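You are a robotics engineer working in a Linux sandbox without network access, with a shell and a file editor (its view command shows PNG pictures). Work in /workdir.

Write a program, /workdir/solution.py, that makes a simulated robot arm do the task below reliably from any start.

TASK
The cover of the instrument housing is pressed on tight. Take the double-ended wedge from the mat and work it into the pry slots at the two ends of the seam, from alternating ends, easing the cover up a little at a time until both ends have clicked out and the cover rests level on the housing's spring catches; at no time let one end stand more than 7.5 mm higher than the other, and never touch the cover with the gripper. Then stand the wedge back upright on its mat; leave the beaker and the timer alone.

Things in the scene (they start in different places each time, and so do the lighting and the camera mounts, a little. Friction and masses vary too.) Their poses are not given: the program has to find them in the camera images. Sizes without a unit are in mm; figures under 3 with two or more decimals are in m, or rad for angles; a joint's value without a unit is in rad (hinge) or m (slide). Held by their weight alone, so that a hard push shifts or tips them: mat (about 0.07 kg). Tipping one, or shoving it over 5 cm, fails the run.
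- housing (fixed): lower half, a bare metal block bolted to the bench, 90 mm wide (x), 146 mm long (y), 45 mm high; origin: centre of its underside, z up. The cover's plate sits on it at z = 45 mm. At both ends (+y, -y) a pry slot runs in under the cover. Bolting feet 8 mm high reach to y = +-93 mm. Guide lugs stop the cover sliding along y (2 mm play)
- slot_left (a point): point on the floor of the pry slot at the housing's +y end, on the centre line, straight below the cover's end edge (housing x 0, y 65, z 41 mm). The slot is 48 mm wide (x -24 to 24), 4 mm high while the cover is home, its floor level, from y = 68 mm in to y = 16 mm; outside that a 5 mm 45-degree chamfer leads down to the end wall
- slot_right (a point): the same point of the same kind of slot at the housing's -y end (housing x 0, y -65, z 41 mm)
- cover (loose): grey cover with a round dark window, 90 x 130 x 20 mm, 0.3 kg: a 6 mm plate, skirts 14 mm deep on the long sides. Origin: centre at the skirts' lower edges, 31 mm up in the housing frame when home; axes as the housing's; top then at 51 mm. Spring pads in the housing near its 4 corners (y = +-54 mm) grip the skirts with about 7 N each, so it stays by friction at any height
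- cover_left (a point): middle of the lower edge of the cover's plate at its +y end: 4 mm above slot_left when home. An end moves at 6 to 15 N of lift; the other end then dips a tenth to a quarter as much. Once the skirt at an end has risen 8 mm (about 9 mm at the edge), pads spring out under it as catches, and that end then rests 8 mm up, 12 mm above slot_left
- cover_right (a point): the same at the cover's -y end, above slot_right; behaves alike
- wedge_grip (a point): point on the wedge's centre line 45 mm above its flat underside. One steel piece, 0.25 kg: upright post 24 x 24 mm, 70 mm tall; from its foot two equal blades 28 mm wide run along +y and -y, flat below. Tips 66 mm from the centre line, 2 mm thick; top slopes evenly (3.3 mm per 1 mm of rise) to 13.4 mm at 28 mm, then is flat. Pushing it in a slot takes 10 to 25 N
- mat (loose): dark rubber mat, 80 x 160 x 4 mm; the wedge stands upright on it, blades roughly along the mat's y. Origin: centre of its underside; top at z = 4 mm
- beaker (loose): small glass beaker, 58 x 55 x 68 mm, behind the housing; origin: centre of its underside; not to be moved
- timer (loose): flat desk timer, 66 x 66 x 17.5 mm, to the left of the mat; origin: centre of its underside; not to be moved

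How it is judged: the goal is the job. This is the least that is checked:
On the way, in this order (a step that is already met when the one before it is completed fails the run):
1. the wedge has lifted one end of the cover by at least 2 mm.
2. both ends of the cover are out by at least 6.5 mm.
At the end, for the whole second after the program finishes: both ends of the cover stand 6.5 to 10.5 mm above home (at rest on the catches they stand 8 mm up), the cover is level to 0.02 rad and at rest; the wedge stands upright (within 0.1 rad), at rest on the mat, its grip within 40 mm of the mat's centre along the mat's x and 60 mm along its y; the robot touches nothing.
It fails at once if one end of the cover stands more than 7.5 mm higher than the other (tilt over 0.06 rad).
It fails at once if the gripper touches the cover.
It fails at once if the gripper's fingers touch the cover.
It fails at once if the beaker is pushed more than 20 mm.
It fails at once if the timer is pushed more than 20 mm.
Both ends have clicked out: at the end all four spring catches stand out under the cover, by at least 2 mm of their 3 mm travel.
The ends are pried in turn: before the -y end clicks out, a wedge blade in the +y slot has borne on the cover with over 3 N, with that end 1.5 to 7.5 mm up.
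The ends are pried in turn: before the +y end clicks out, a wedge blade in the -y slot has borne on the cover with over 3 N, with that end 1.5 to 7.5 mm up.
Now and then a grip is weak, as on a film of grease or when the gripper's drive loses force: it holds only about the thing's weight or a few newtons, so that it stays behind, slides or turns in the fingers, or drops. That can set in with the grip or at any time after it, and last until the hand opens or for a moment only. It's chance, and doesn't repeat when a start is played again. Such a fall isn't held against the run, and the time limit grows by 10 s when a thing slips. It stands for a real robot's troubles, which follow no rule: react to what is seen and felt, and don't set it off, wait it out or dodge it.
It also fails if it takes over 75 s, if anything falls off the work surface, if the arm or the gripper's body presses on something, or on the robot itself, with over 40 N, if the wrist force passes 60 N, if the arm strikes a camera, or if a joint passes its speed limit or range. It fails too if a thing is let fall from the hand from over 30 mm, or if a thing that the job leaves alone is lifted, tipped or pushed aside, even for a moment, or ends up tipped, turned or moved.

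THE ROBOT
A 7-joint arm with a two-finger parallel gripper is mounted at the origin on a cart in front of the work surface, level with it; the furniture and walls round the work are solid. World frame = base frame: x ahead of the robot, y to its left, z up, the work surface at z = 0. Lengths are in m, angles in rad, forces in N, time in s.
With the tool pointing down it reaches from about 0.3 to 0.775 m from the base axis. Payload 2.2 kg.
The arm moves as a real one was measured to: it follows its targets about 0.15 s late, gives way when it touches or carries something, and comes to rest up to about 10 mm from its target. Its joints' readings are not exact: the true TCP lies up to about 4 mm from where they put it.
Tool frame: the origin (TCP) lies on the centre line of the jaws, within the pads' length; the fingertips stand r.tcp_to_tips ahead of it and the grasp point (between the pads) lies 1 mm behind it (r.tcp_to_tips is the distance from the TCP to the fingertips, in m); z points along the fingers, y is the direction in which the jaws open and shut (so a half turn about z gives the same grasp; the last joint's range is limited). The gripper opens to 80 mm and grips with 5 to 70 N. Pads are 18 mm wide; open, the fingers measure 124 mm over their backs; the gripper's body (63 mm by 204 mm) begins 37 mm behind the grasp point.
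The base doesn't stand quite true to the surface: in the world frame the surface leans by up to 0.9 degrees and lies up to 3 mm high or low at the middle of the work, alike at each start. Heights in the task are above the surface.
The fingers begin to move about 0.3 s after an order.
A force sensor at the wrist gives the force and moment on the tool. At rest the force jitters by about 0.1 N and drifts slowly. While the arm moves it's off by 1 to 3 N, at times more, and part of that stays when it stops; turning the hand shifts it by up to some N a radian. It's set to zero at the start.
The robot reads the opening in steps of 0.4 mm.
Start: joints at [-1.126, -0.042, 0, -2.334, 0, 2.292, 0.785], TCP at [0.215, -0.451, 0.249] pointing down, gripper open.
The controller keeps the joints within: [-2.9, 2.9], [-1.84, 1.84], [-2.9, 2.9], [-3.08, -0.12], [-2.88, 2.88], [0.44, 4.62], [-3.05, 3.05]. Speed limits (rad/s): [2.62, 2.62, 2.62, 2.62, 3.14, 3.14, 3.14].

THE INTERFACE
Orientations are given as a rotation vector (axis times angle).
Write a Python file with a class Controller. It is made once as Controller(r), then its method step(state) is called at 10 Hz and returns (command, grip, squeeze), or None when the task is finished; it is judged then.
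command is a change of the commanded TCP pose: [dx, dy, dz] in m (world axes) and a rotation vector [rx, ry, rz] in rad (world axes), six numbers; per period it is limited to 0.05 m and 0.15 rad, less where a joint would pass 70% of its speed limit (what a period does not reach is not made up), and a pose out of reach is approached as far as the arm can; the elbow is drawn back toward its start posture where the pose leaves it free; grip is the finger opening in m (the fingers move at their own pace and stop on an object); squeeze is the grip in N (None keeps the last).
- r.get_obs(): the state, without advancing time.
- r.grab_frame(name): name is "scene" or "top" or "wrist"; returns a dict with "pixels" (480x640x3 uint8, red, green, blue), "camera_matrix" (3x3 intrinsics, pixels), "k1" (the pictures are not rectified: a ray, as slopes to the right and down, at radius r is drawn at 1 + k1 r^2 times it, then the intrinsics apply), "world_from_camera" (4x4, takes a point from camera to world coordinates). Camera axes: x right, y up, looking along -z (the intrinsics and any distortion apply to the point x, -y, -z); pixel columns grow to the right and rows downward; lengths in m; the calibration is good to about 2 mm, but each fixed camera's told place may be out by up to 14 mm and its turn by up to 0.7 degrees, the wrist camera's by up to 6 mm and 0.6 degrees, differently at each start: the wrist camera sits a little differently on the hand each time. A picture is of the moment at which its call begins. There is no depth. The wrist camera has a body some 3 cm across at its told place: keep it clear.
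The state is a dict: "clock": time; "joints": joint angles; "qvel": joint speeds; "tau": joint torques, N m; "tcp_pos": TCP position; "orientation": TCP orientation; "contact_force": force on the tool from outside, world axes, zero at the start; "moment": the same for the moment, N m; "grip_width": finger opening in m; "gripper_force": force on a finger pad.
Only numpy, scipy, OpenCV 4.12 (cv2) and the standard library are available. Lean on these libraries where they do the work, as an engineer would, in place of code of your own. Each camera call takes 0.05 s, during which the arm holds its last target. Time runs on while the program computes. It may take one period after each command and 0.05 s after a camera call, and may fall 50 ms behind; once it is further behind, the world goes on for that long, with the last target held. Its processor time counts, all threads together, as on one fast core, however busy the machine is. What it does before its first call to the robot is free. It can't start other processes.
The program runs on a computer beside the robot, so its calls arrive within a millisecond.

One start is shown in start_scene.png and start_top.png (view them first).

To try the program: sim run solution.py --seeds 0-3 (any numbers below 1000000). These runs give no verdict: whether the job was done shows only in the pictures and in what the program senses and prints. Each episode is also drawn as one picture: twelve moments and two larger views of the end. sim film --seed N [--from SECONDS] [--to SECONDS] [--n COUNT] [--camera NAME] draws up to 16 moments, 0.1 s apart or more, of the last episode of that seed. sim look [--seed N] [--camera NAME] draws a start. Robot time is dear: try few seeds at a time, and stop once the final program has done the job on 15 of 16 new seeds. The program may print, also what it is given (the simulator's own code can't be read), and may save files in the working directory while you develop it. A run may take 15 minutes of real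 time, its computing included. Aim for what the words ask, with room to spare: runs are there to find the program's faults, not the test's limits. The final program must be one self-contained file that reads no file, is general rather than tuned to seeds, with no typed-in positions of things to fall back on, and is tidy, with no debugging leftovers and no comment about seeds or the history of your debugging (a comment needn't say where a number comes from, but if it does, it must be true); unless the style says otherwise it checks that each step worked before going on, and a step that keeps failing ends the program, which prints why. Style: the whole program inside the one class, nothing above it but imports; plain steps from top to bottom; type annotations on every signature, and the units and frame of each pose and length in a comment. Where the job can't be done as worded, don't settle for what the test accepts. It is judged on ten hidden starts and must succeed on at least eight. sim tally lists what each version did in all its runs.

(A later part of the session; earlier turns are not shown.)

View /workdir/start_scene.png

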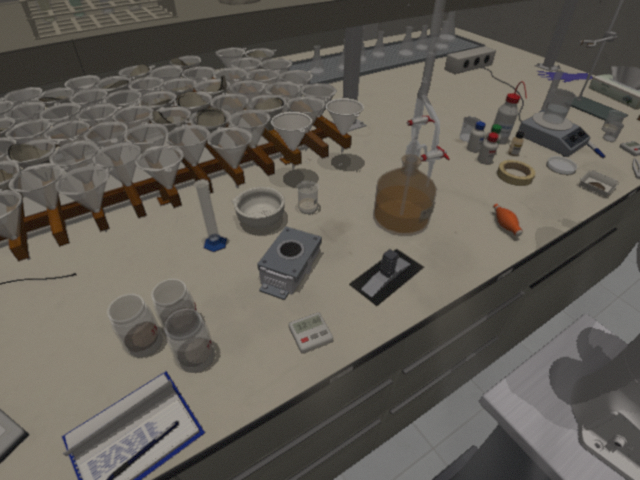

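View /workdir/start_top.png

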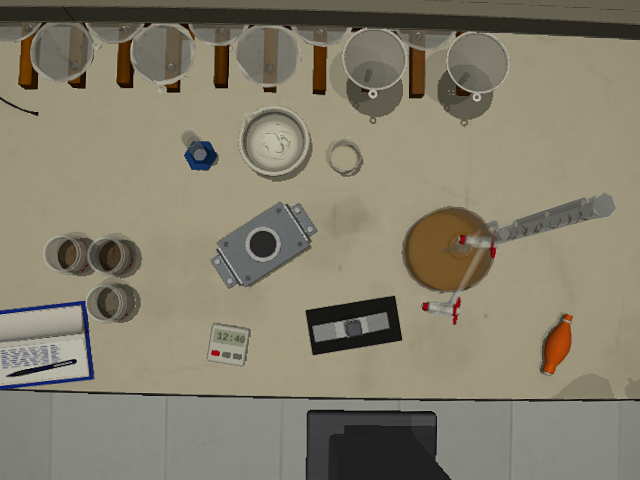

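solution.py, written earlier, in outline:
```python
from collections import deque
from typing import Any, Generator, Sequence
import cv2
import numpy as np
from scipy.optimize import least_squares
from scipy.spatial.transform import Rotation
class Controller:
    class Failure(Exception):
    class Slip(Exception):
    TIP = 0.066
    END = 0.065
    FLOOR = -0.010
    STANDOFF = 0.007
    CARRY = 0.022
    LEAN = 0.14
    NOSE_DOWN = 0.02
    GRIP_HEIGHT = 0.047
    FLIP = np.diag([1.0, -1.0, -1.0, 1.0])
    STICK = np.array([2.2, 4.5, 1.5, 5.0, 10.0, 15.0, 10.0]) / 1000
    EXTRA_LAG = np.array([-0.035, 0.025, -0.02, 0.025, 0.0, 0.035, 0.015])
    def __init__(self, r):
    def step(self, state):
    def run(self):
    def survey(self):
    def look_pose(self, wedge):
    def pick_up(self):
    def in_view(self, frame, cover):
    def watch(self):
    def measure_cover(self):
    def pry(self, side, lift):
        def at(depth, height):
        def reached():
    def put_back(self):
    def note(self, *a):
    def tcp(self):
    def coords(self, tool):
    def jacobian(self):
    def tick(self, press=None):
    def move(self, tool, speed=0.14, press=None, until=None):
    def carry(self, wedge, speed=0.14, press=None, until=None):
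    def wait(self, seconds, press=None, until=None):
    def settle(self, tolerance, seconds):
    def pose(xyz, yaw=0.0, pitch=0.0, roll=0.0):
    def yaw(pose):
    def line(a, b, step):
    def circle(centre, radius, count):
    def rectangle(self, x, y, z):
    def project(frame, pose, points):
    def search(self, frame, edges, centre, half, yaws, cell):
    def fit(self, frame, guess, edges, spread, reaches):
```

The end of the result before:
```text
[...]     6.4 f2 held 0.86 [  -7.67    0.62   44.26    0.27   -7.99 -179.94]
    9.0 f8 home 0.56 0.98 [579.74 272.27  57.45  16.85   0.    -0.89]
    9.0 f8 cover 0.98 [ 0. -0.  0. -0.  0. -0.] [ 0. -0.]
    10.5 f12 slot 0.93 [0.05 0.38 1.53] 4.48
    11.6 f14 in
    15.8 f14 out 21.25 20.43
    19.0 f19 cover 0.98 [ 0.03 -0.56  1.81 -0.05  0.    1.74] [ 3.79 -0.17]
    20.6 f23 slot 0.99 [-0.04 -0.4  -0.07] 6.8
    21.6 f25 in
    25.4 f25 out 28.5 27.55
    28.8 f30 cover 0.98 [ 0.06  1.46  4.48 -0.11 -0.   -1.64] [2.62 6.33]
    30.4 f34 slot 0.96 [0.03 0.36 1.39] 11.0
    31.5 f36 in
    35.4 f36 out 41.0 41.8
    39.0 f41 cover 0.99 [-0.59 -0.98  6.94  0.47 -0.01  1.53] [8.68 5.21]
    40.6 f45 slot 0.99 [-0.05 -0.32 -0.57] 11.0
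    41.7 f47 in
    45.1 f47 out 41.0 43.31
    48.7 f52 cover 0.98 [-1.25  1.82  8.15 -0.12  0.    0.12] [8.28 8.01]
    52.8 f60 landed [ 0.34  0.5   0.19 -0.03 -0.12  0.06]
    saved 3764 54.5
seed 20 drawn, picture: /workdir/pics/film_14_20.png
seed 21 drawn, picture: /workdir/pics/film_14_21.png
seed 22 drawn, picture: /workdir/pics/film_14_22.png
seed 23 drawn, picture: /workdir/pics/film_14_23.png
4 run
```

```bash
cd /workdir; python3 -m dev.lg 7749 6.3 8.2 | cut -c1-150;python3 -m dev.lg 194f 10.5 16 | cut -c1-80; cat > dev/t7.py <<'E'
from dev.u import *; from solution import Controller as C
class r:
    def get_obs(): return log[0]
log,fr,n=load('194f'); c=C(r); out=[]
def ov(f,T,e):
    im=cv2.resize(f['pixels'],None,fx=3,fy=3,interpolation=cv2.INTER_CUBIC); P=c.project(f,T,e[:,0])*3+1
    for p in P: cv2.circle(im,tuple(np.rint(p).astype(int)),1,(255,0,0),-1)
    x,y=P.mean(0).astype(int); return im[y-200:y+200,x-480:x+480]
out.append(ov(fr[1],n[1][1][3],c.wedge_edges))
for i in (2,25,47): out.append(ov(fr[i],tool(fr[i]['obs'])@fr[5]['held'],c.held_edges))
log,fr,n=load('7749')
for i in (4,5): out.append(ov(fr[i],tool(fr[i]['obs'])@fr[5]['held'],c.held_edges))
save('m.png',np.vstack([np.hstack(out[i:i+2]) for i in (0,2,4)]))
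E
python3 -m dev.t7
```

View /workdir/m.png

```text
6.34 x442.9 d  42.7 z 19.2 ypr [ 2.8  0.1 -0.4] F [-1.7 -1.4 -3.1] M [-0.4  3.5 -0.4] bias [1.2 2.8 0.4] [ 0.2 -0.6  0.2] w 23.4 70
6.44 x443.1 d  44.2 z 20.7 ypr [ 2.4 -0.  -0.1] F [-1.6 -1.8 -3.2] M [-0.5  3.5 -0.3] bias [1.1 3.  1. ] [ 0.2 -0.6  0.2] w 23.4 70
6.59 x444.0 d  43.6 z 24.7 ypr [ 2.3 -0.2  0. ] F [-1.1 -2.  -3.7] M [-0.3  3.3 -0.2] bias [0.9 3.1 1.6] [ 0.3 -0.5  0.2] w 23.4 70
6.74 x443.5 d  42.0 z 28.4 ypr [ 1.9 -0.2  0.2] F [-1.5 -1.1 -3.8] M [-0.9  3.6 -0.4] bias [0.7 3.6 2.2] [ 0.4 -0.5  0.2] w 23.4 70
6.84 x443.8 d  38.1 z 33.2 ypr [ 1.9 -0.2  0.3] F [-1.5 -2.2 -3.8] M [-1.2  3.7 -0.4] bias [0.5 4.2 2.8] [ 0.5 -0.5  0.2] w 23.4 70
6.94 x444.7 d  30.3 z 43.5 ypr [ 2.1 -0.2  0.3] F [-2.4 -2.8 -3.2] M [-0.8  3.5 -0.3] bias [0.2 4.6 3.4] [ 0.6 -0.5  0.2] w 23.4 70
7.04 x445.5 d  21.1 z 57.3 ypr [ 2.6 -0.3  0.2] F [-0.8 -1.1 -0.5] M [-0.3  3.3 -0.2] bias [-0.2  4.7  4. ] [ 0.6 -0.4  0.1] w 23.4 70
7.14 x445.5 d  12.2 z 71.2 ypr [ 3.  -0.3  0.1] F [-1.  -1.5 -2.8] M [ 0.1  3.5 -0.2] bias [-0.5  4.7  4.3] [ 0.5 -0.4  0.1] w 23.4 70
7.29 x444.8 d   2.8 z 86.1 ypr [ 3.3 -0.5 -0. ] F [-1.   0.2 -2.2] M [ 0.8  3.3 -0.2] bias [-0.6  4.6  4.3] [ 0.5 -0.3  0.1] w 23.4 70
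7.39 x444.1 d   1.1 z 89.1 ypr [ 3.5 -0.4 -0.1] F [-1.3 -1.  -2.3] M [ 0.4  3.4 -0.1] bias [-0.6  4.4  4.1] [ 0.4 -0.2  0.2] w 23.8 52
7.49 x443.3 d   0.4 z 88.9 ypr [ 3.6 -0.2 -0.2] F [-1.3 -1.7 -2.4] M [-0.5  3.5 -0.3] bias [-0.4  4.3  4.1] [ 0.3 -0.2  0.2] w 23.8 22
7.59 x444.0 d  -1.5 z 89.3 ypr [ 3.9 -0.2 -0.2] F [-2.1 -2.5 -3.7] M [-1.2  4.5 -0.5] bias [0.2 4.4 3.9] [ 0.3 -0.2  0.2] w 23.4 70
7.69 x449.6 d  -6.9 z 91.2 ypr [ 4.8 -0.3 -0.2] F [-1.5 -2.2 -2.8] M [-1.1  4.2 -0.5] bias [0.8 4.7 3.4] [ 0.3 -0.1  0.2] w 23.4 70
7.84 x463.3 d -20.1 z 93.2 ypr [ 6.9 -0.5 -0.1] F [-1.  -0.4 -3.3] M [-0.8  3.8 -0.4] bias [1.4 5.2 2.8] [ 0.4 -0.   0.3] w 23.4 70
7.94 x474.8 d -30.9 z 93.2 ypr [ 9.  -0.5 -0.1] F [-2.8 -1.6 -3.1] M [-1.7  4.3 -0.5] bias [2.  5.8 2.2] [0.6 0.  0.3] w 23.4 70
8.04 x490.0 d -46.3 z 93.3 ypr [11.6 -0.5 -0.1] F [-1.  -0.  -1.9] M [-0.8  3.3 -0.3] bias [2.5 6.1 1.6] [0.7 0.1 0.3] w 23.4 70
8.14 x505.0 d -62.2 z 92.3 ypr [14.3 -0.4 -0.1] F [ 0.2 -0.8 -1.2] M [-0.6  3.2 -0.3] bias [2.9 6.2 1. ] [0.8 0.2 0.3] w 23.4 70
10.57 x  0.2 d -11.0 z 30.6 ypr [ 0.3 -0.   1.2] F [-0.3  1.3 -3.2] M [0.5 3.  0
10.77 x  3.1 d  -7.5 z 32.3 ypr [-0.  -0.3  1. ] F [-0.5  0.1 -1.9] M [-0.8  3.1
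10.87 x  2.8 d  -6.9 z 31.2 ypr [-0.1 -0.2  1. ] F [ 0.3  0.7 -1.9] M [-0.2  2.6
10.97 x  1.2 d  -6.3 z 26.7 ypr [-0.   0.1  0.8] F [-1.   0.3 -1.5] M [-0.2  2.7
11.07 x -1.2 d  -5.5 z 19.7 ypr [-0.   0.6  0.6] F [-0.6  0.3 -2.2] M [-0.3  3.1
11.22 x -2.3 d  -5.1 z 10.3 ypr [0.  0.8 0.5] F [-0.3  0.5 -3.1] M [-0.2  3.  -0
11.32 x -2.0 d  -5.1 z  6.7 ypr [0.  0.7 0.5] F [-0.2  0.  -2.9] M [-0.2  2.8 -0
11.42 x -1.8 d  -5.1 z  3.9 ypr [0.  0.6 0.5] F [-0.8  0.7 -2.5] M [-0.2  3.  -0
11.52 x -1.0 d  -5.4 z  3.4 ypr [0.  0.4 0.6] F [-1.   1.1 -2.7] M [-0.4  3.4 -0
11.62 x  0.8 d  -6.1 z  4.8 ypr [0.  0.1 0.7] F [-0.4  0.7  0.3] M [-0.3  2.8 -0
11.77 x  2.0 d  -6.5 z  5.8 ypr [ 0.  -0.   0.8] F [-0.5  0.2  0.7] M [-0.2  3. 
11.87 x  2.2 d  -6.0 z  5.8 ypr [ 0.  -0.1  0.7] F [-0.6  0.   0.4] M [-0.   3.1
11.97 x  2.7 d  -4.7 z  5.9 ypr [-0.1 -0.1  0.7] F [-0.4  0.2  1. ] M [-0.1  3. 
12.07 x  3.3 d  -2.9 z  5.9 ypr [-0.2 -0.2  0.6] F [-0.2  0.4  1.2] M [-0.2  3. 
12.17 x  3.4 d  -1.2 z  5.6 ypr [-0.3 -0.2  0.5] F [-0.5  0.2  0.6] M [-0.3  2.9
12.27 x  3.0 d   0.1 z  4.7 ypr [-0.4 -0.1  0.6] F [-0.5  0.3  0.6] M [-0.3  3. 
12.37 x  2.1 d   0.7 z  3.6 ypr [-0.4 -0.   0.6] F [-0.5 -0.1  0.8] M [-0.4  3. 
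12.47 x  1.5 d   0.7 z  2.5 ypr [-0.3  0.   0.7] F [-1.  -0.1  4.4] M [-2.5  3.7
12.57 x  1.5 d   0.6 z  2.3 ypr [-0.2  0.   0.8] F [-1.1  0.   7. ] M [-4.3  4.3
12.67 x  1.6 d   0.6 z  2.1 ypr [-0.1  0.   0.8] F [-2.4  0.3  9.4] M [-5.5  5.3
12.77 x  1.6 d   0.6 z  2.1 ypr [-0.1  0.   0.9] F [-2.2  0.2 10.3] M [-5.8  6.1
12.87 x  1.6 d   0.6 z  2.2 ypr [-0. -0.  1.] F [-2.1 -0.   8.9] M [-4.7  5.7 -1
12.97 x  1.6 d   0.7 z  2.3 ypr [-0.  -0.1  1.1] F [-1.9  0.4  6.6] M [-2.7  4.9
13.07 x  1.6 d   0.8 z  2.4 ypr [ 0.  -0.1  1.2] F [-1.2  1.3  5.7] M [-0.8  3.9
13.17 x  1.6 d   0.9 z  2.5 ypr [ 0.1 -0.2  1.3] F [-1.   2.1  5.6] M [ 1.4  3.8
13.27 x  1.6 d   1.0 z  2.5 ypr [ 0.2 -0.3  1.5] F [-1.2  3.1  5.1] M [4.3 3.1 0
13.37 x  1.6 d   2.2 z  2.5 ypr [ 0.3 -0.3  1.5] F [0.1 2.9 4.1] M [3.9 2.3 0.6]
13.47 x  1.6 d   5.4 z  2.5 ypr [ 0.3 -0.3  1.3] F [-0.2  2.8  4.6] M [3.6 2.  0
13.57 x  1.5 d   7.5 z  2.6 ypr [ 0.2 -0.3  1.4] F [0.6 5.2 3.4] M [11.7  0.2  1
13.67 x  1.5 d   7.7 z  2.5 ypr [ 0.2 -0.3  1.5] F [0.7 7.  4.3] M [15.9 -0.   2
13.77 x  1.5 d   7.9 z  2.6 ypr [ 0.2 -0.4  1.6] F [1.2 9.5 4.5] M [21.3 -1.1  3
13.87 x  1.3 d   8.2 z  2.6 ypr [ 0.2 -0.3  1.7] F [ 1.8 11.7  4.2] M [27.  -2.3
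13.97 x  1.3 d   8.4 z  2.6 ypr [ 0.2 -0.3  1.8] F [ 2.4 13.3  4.8] M [31.1 -3.2
14.07 x  1.2 d   8.6 z  2.6 ypr [ 0.2 -0.3  1.8] F [ 2.  14.6  4.7] M [34.4 -3.5
14.17 x  1.2 d   8.7 z  2.6 ypr [ 0.2 -0.3  1.8] F [ 1.8 15.4  5.2] M [36.5 -2.6
14.27 x  1.3 d   8.8 z  2.6 ypr [ 0.1 -0.3  1.8] F [ 1.7 16.3  5.2] M [38.2 -2.3
14.37 x  1.3 d   8.9 z  2.6 ypr [ 0.1 -0.3  1.8] F [ 1.5 16.9  5. ] M [40.7 -1.2
14.47 x  1.3 d   9.1 z  2.7 ypr [ 0.1 -0.3  1.8] F [ 0.8 17.8  4.7] M [43.  -0.1
14.57 x  1.4 d   9.2 z  2.7 ypr [ 0.1 -0.3  1.8] F [ 0.7 18.7  4.5] M [45.2  0.3
14.67 x  1.5 d   9.6 z  2.7 ypr [ 0.1 -0.3  1.8] F [-0.7 19.1  4.4] M [46.3  2.7
14.77 x  1.6 d   9.8 z  2.7 ypr [ 0.1 -0.3  1.8] F [-0.9 20.   4.8] M [48.2  3.7
14.87 x  1.6 d   9.9 z  2.7 ypr [ 0.1 -0.3  1.8] F [-1.  20.8  5. ] M [50.   3.9
14.97 x  1.6 d  10.4 z  2.7 ypr [ 0.  -0.3  1.7] F [-0.4 20.5  4.7] M [49.1  3.4
15.07 x  1.7 d  11.9 z  2.7 ypr [-0.1 -0.3  1.6] F [-0.8 20.   4. ] M [48.6  3.1
15.17 x  1.7 d  13.6 z  2.7 ypr [-0.2 -0.2  1.5] F [-0.7 20.5  3.9] M [48.5  2.5
15.27 x  1.7 d  15.1 z  2.7 ypr [-0.3 -0.1  1.4] F [-0.2 20.6  3.6] M [49.   1.8
15.37 x  1.6 d  16.3 z  2.7 ypr [-0.3 -0.1  1.4] F [ 0.1 20.5  3.7] M [48.   1.7
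15.47 x  1.6 d  17.4 z  2.7 ypr [-0.4 -0.   1.3] F [-0.  20.1  3.8] M [48.2  1.7
15.57 x  1.7 d  18.2 z  2.7 ypr [-0.4  0.   1.2] F [-0.3 20.1  3.6] M [47.8  2.5
15.67 x  1.7 d  19.1 z  2.7 ypr [-0.3  0.   1.2] F [ 0.2 20.1  3.8] M [47.7  2.1
15.77 x  1.7 d  20.5 z  2.7 ypr [-0.2  0.1  1.1] F [ 0.7 19.4  3.6] M [46.1  1.4
15.87 x  1.5 d  21.8 z  2.7 ypr [-0.1  0.1  1. ] F [ 0.5 16.5  2.3] M [39.3  1.1
15.97 x  1.2 d  20.4 z  2.3 ypr [0.  0.1 0.9] F [ 2.7 -0.2  3.4] M [-4.9 -4.9  0
```

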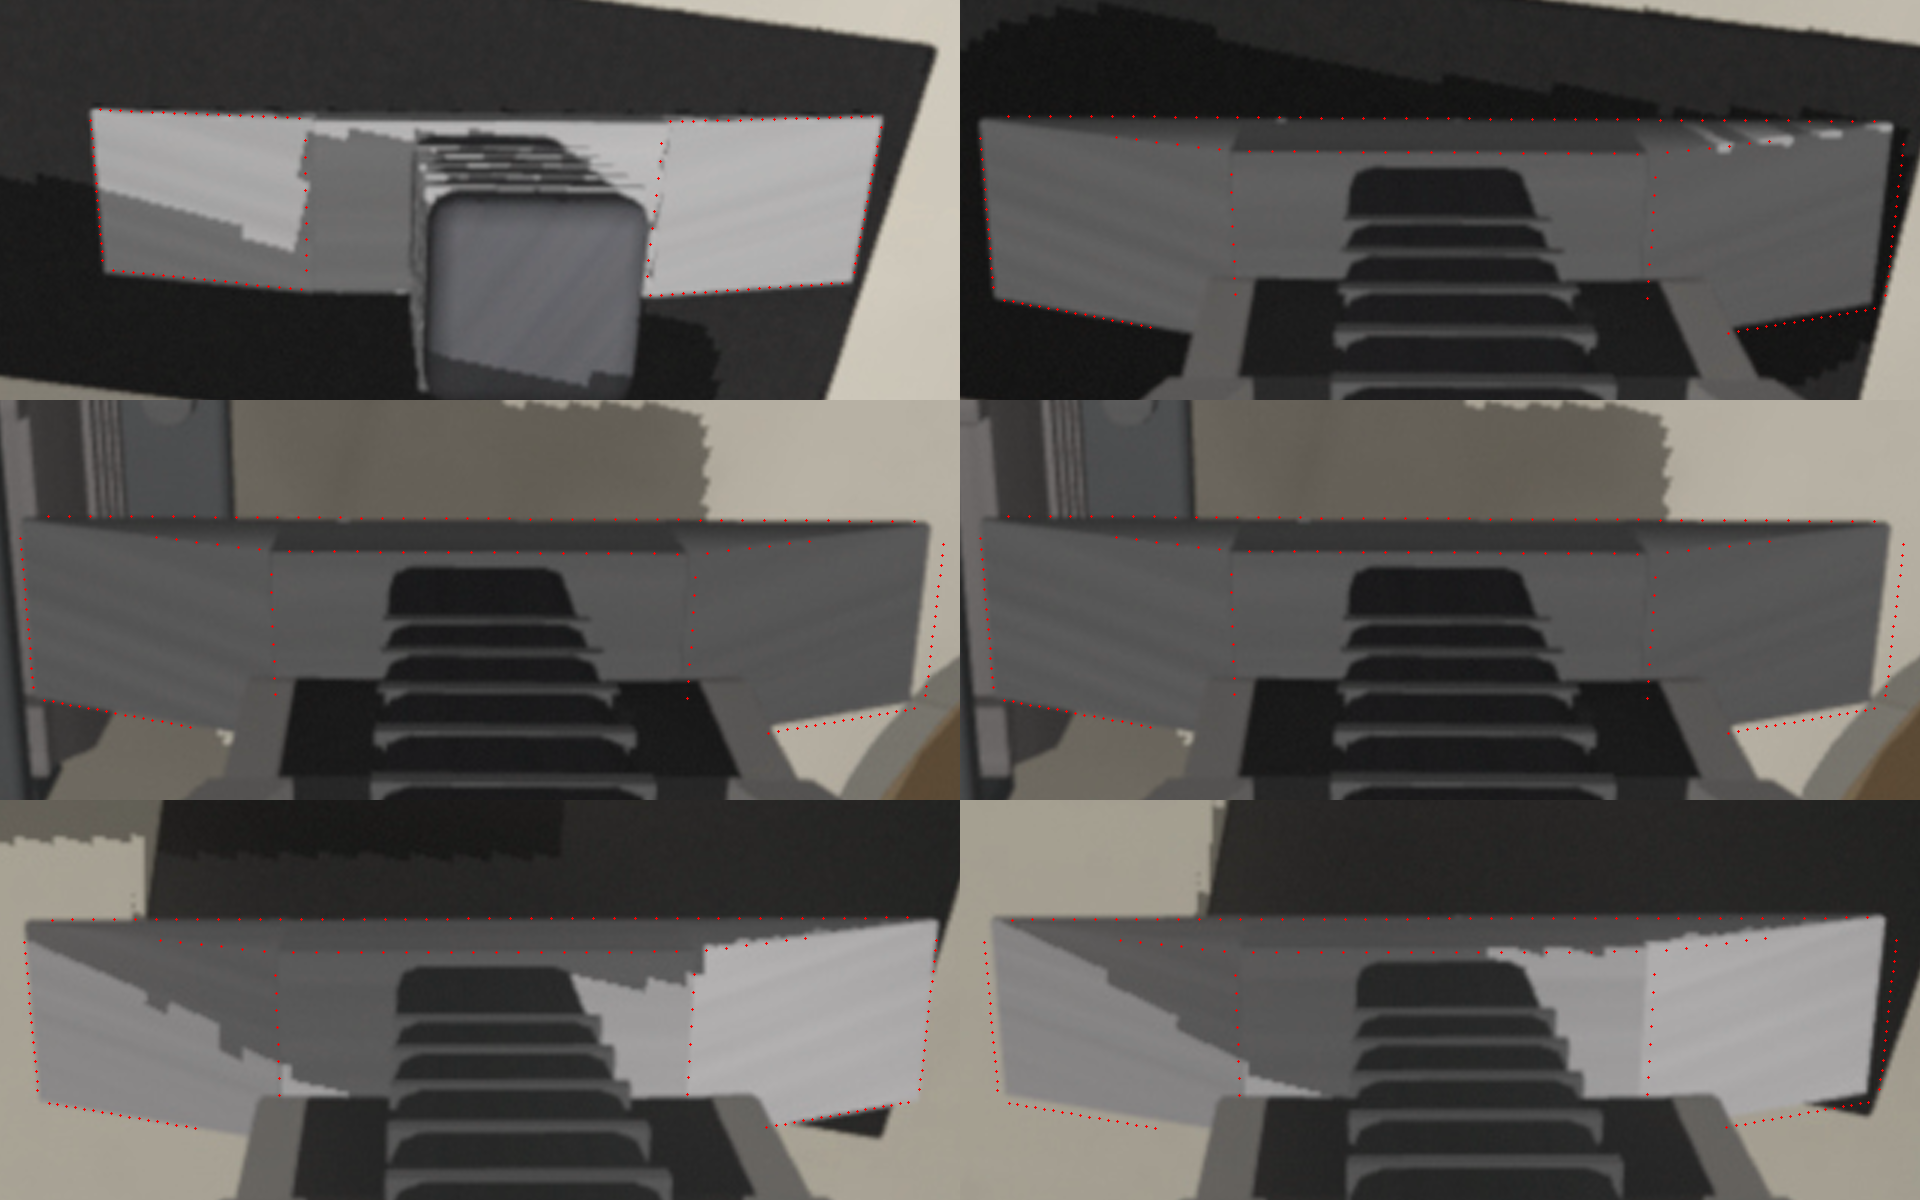

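```bash
cd /workdir; sim film --seed 21 --from 21.4 --to 31.4 --n 2 --camera top; sim film --seed 21 --from 21.4 --to 31.4 --n 2 --camera scene; python3 -m dev.fr 194f 11 13 14 22 23 25
```

View /workdir/m.png

```text
picture: /workdir/pics/part_0_21.png
picture: /workdir/pics/part_1_21.png
```

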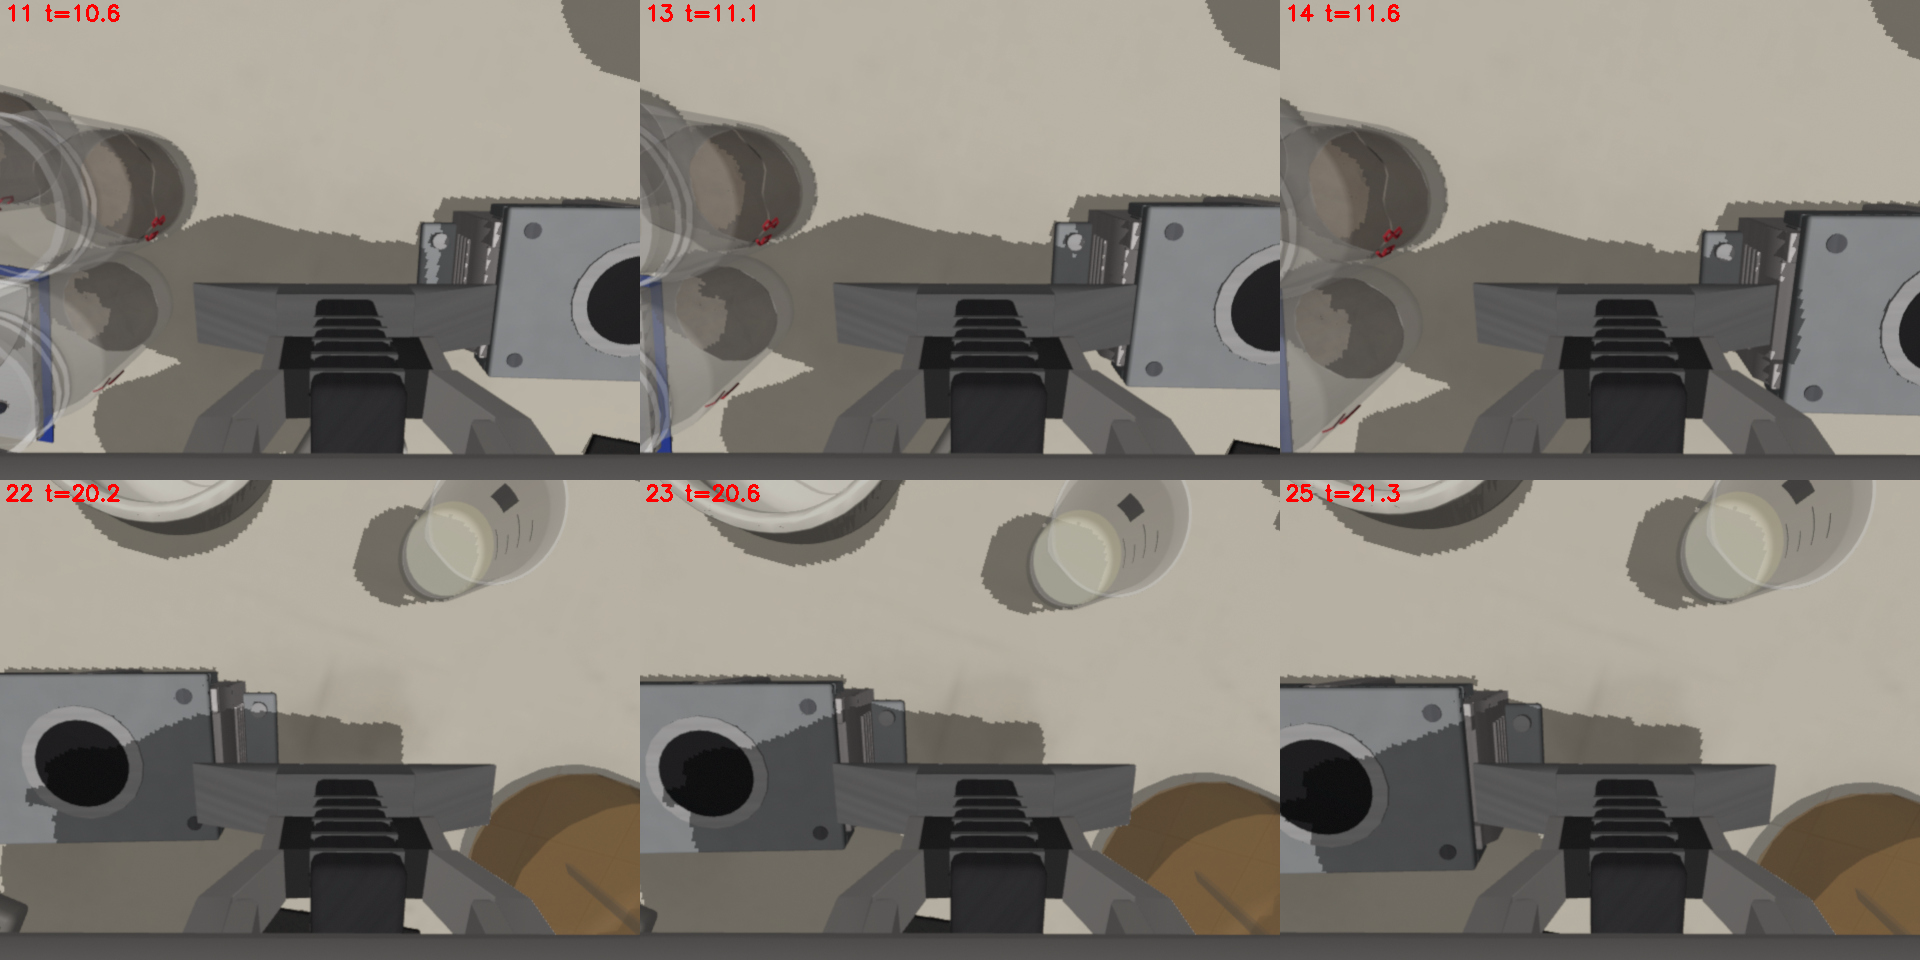

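View /workdir/pics/part_0_21.png

View /workdir/pics/part_1_21.png

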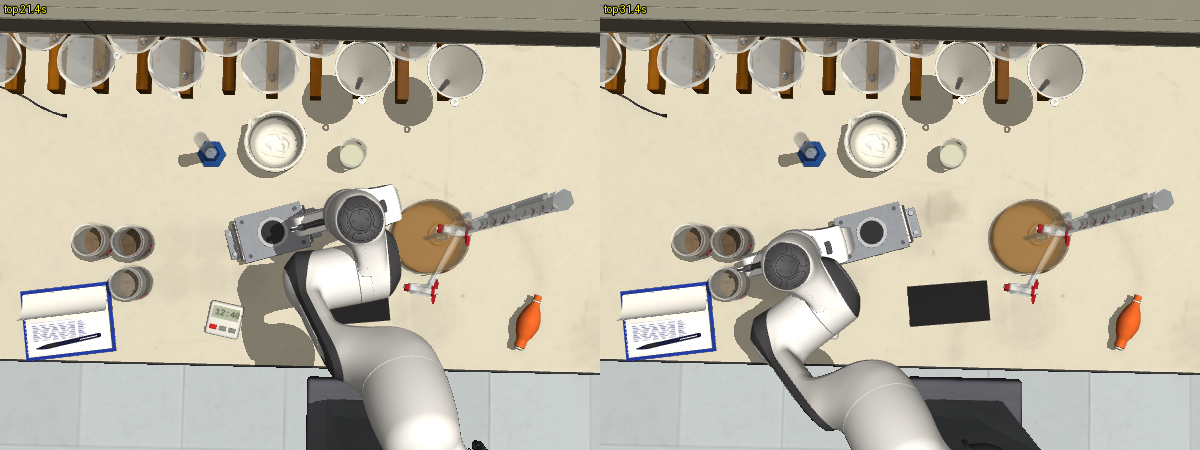

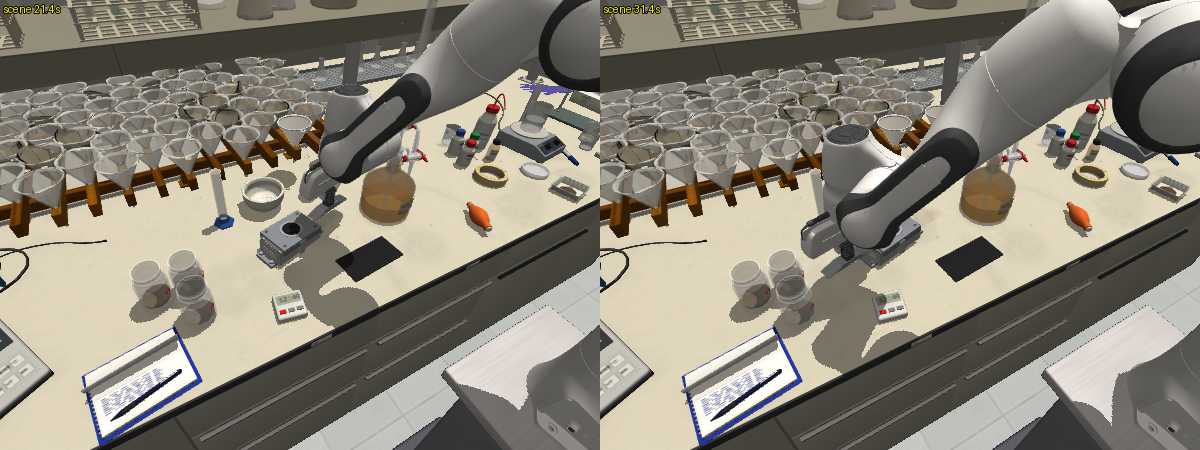

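```bash
cd /workdir; cat > dev/t8.py <<'E'
from dev.u import *; from solution import Controller as C
d=pickle.load(open('data/p0.pkl','rb'))
class r:
    def get_obs(): return d['obs']
c=C(r); H=c.pose((.5703,.294,.051),np.radians(36.35)); M=c.pose((.4385,.076,0),np.radians(1.45))
E=np.concatenate([c.cover_edges@H[:3,:3].T+H[:3,3],c.mat_edges@M[:3,:3].T+M[:3,3]]); cen=E[:,0].mean(0); out=[]
for n in ('top','scene'):
    f=d[n]; G,q=c.search(f,c.mat_edges,M[:3,3],(.14,.14),[np.radians(1.45)],.002)
    T,q=c.fit(f,c.pose(cen+G[:3,3]-M[:3,3]),E-cen,(.01,.01,.01,.01,.01,.01),(4,3,2)); print(q,T[:3,3]-cen)
    f['world_from_camera']=np.linalg.inv(T@c.pose(-cen))@f['world_from_camera']
t=lambda x,y:(x/3+40-.33,y/3+70-.33); s=lambda x,y:(x/3+40-.33,(y-900)/3+70-.33)
P={}
for n,a,b in [('cockL',(1182,630),(1222,1187)),('cockhi',(1290,418),(1183,1083)),('post',(1055,715),(1175,1465)),('beaker',(955,165),(885,1272)),('jar',(198,510),(440,1570)),('jar2',(196,655),(477,1662)),('neck',(1290,440),(1183,1195))]:
    P[n]=tri([ray(d['top'],t(*a)),ray(d['scene'],s(*b))]); print(n,P[n])
fc=(onz(d['top'],t(1107,450),.02)+onz(d['top'],t(1385,450),.1))/2; print(fc)
for n in ('top','scene'):
    f=d[n]; im=cv2.resize(f['pixels'],None,fx=5,fy=5,interpolation=cv2.INTER_CUBIC)
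    for cx,prof in (((.578,-.021),[(0,72),(100,72),(120,62),(135,42),(150,20),(175,20)]),(P['jar'][:2],[(0,33),(80,33),(P['jar'][2]*1e3,28)]),(P['jar2'][:2],[(0,33),(80,33),(P['jar2'][2]*1e3,28)])):
        for z,rad in prof:
            for p in proj(f,c.circle((cx[0]*1e3,cx[1]*1e3,z),rad,50)[:,0]): cv2.circle(im,tuple(np.rint(p*5+2).astype(int)),1,(0,0,255),-1)
    out.append(np.hstack([im[y*5:y*5+750,x*5:x*5+750] for x,y in {'top':((385,150),(30,190)),'scene':((350,110),(100,260))}[n]]))
save('m.png',np.vstack(out))
E
python3 -m dev.t8
```

View /workdir/m.png

```text
0.8739669421487604 [-0.008   0.015   0.0052]
0.9359504132231405 [ 0.0059  0.0001 -0.005 ]
cockL [0.4892 0.0422 0.2426]
cockhi [ 0.5868 -0.0071  0.2615]
post [0.437  0.0838 0.0689]
beaker [0.7357 0.1337 0.0682]
jar [0.5542 0.5405 0.0985]
jar2 [0.4771 0.5412 0.1   ]
neck [ 0.5805 -0.0246  0.1732]
[ 0.5793 -0.022   0.06  ]
```

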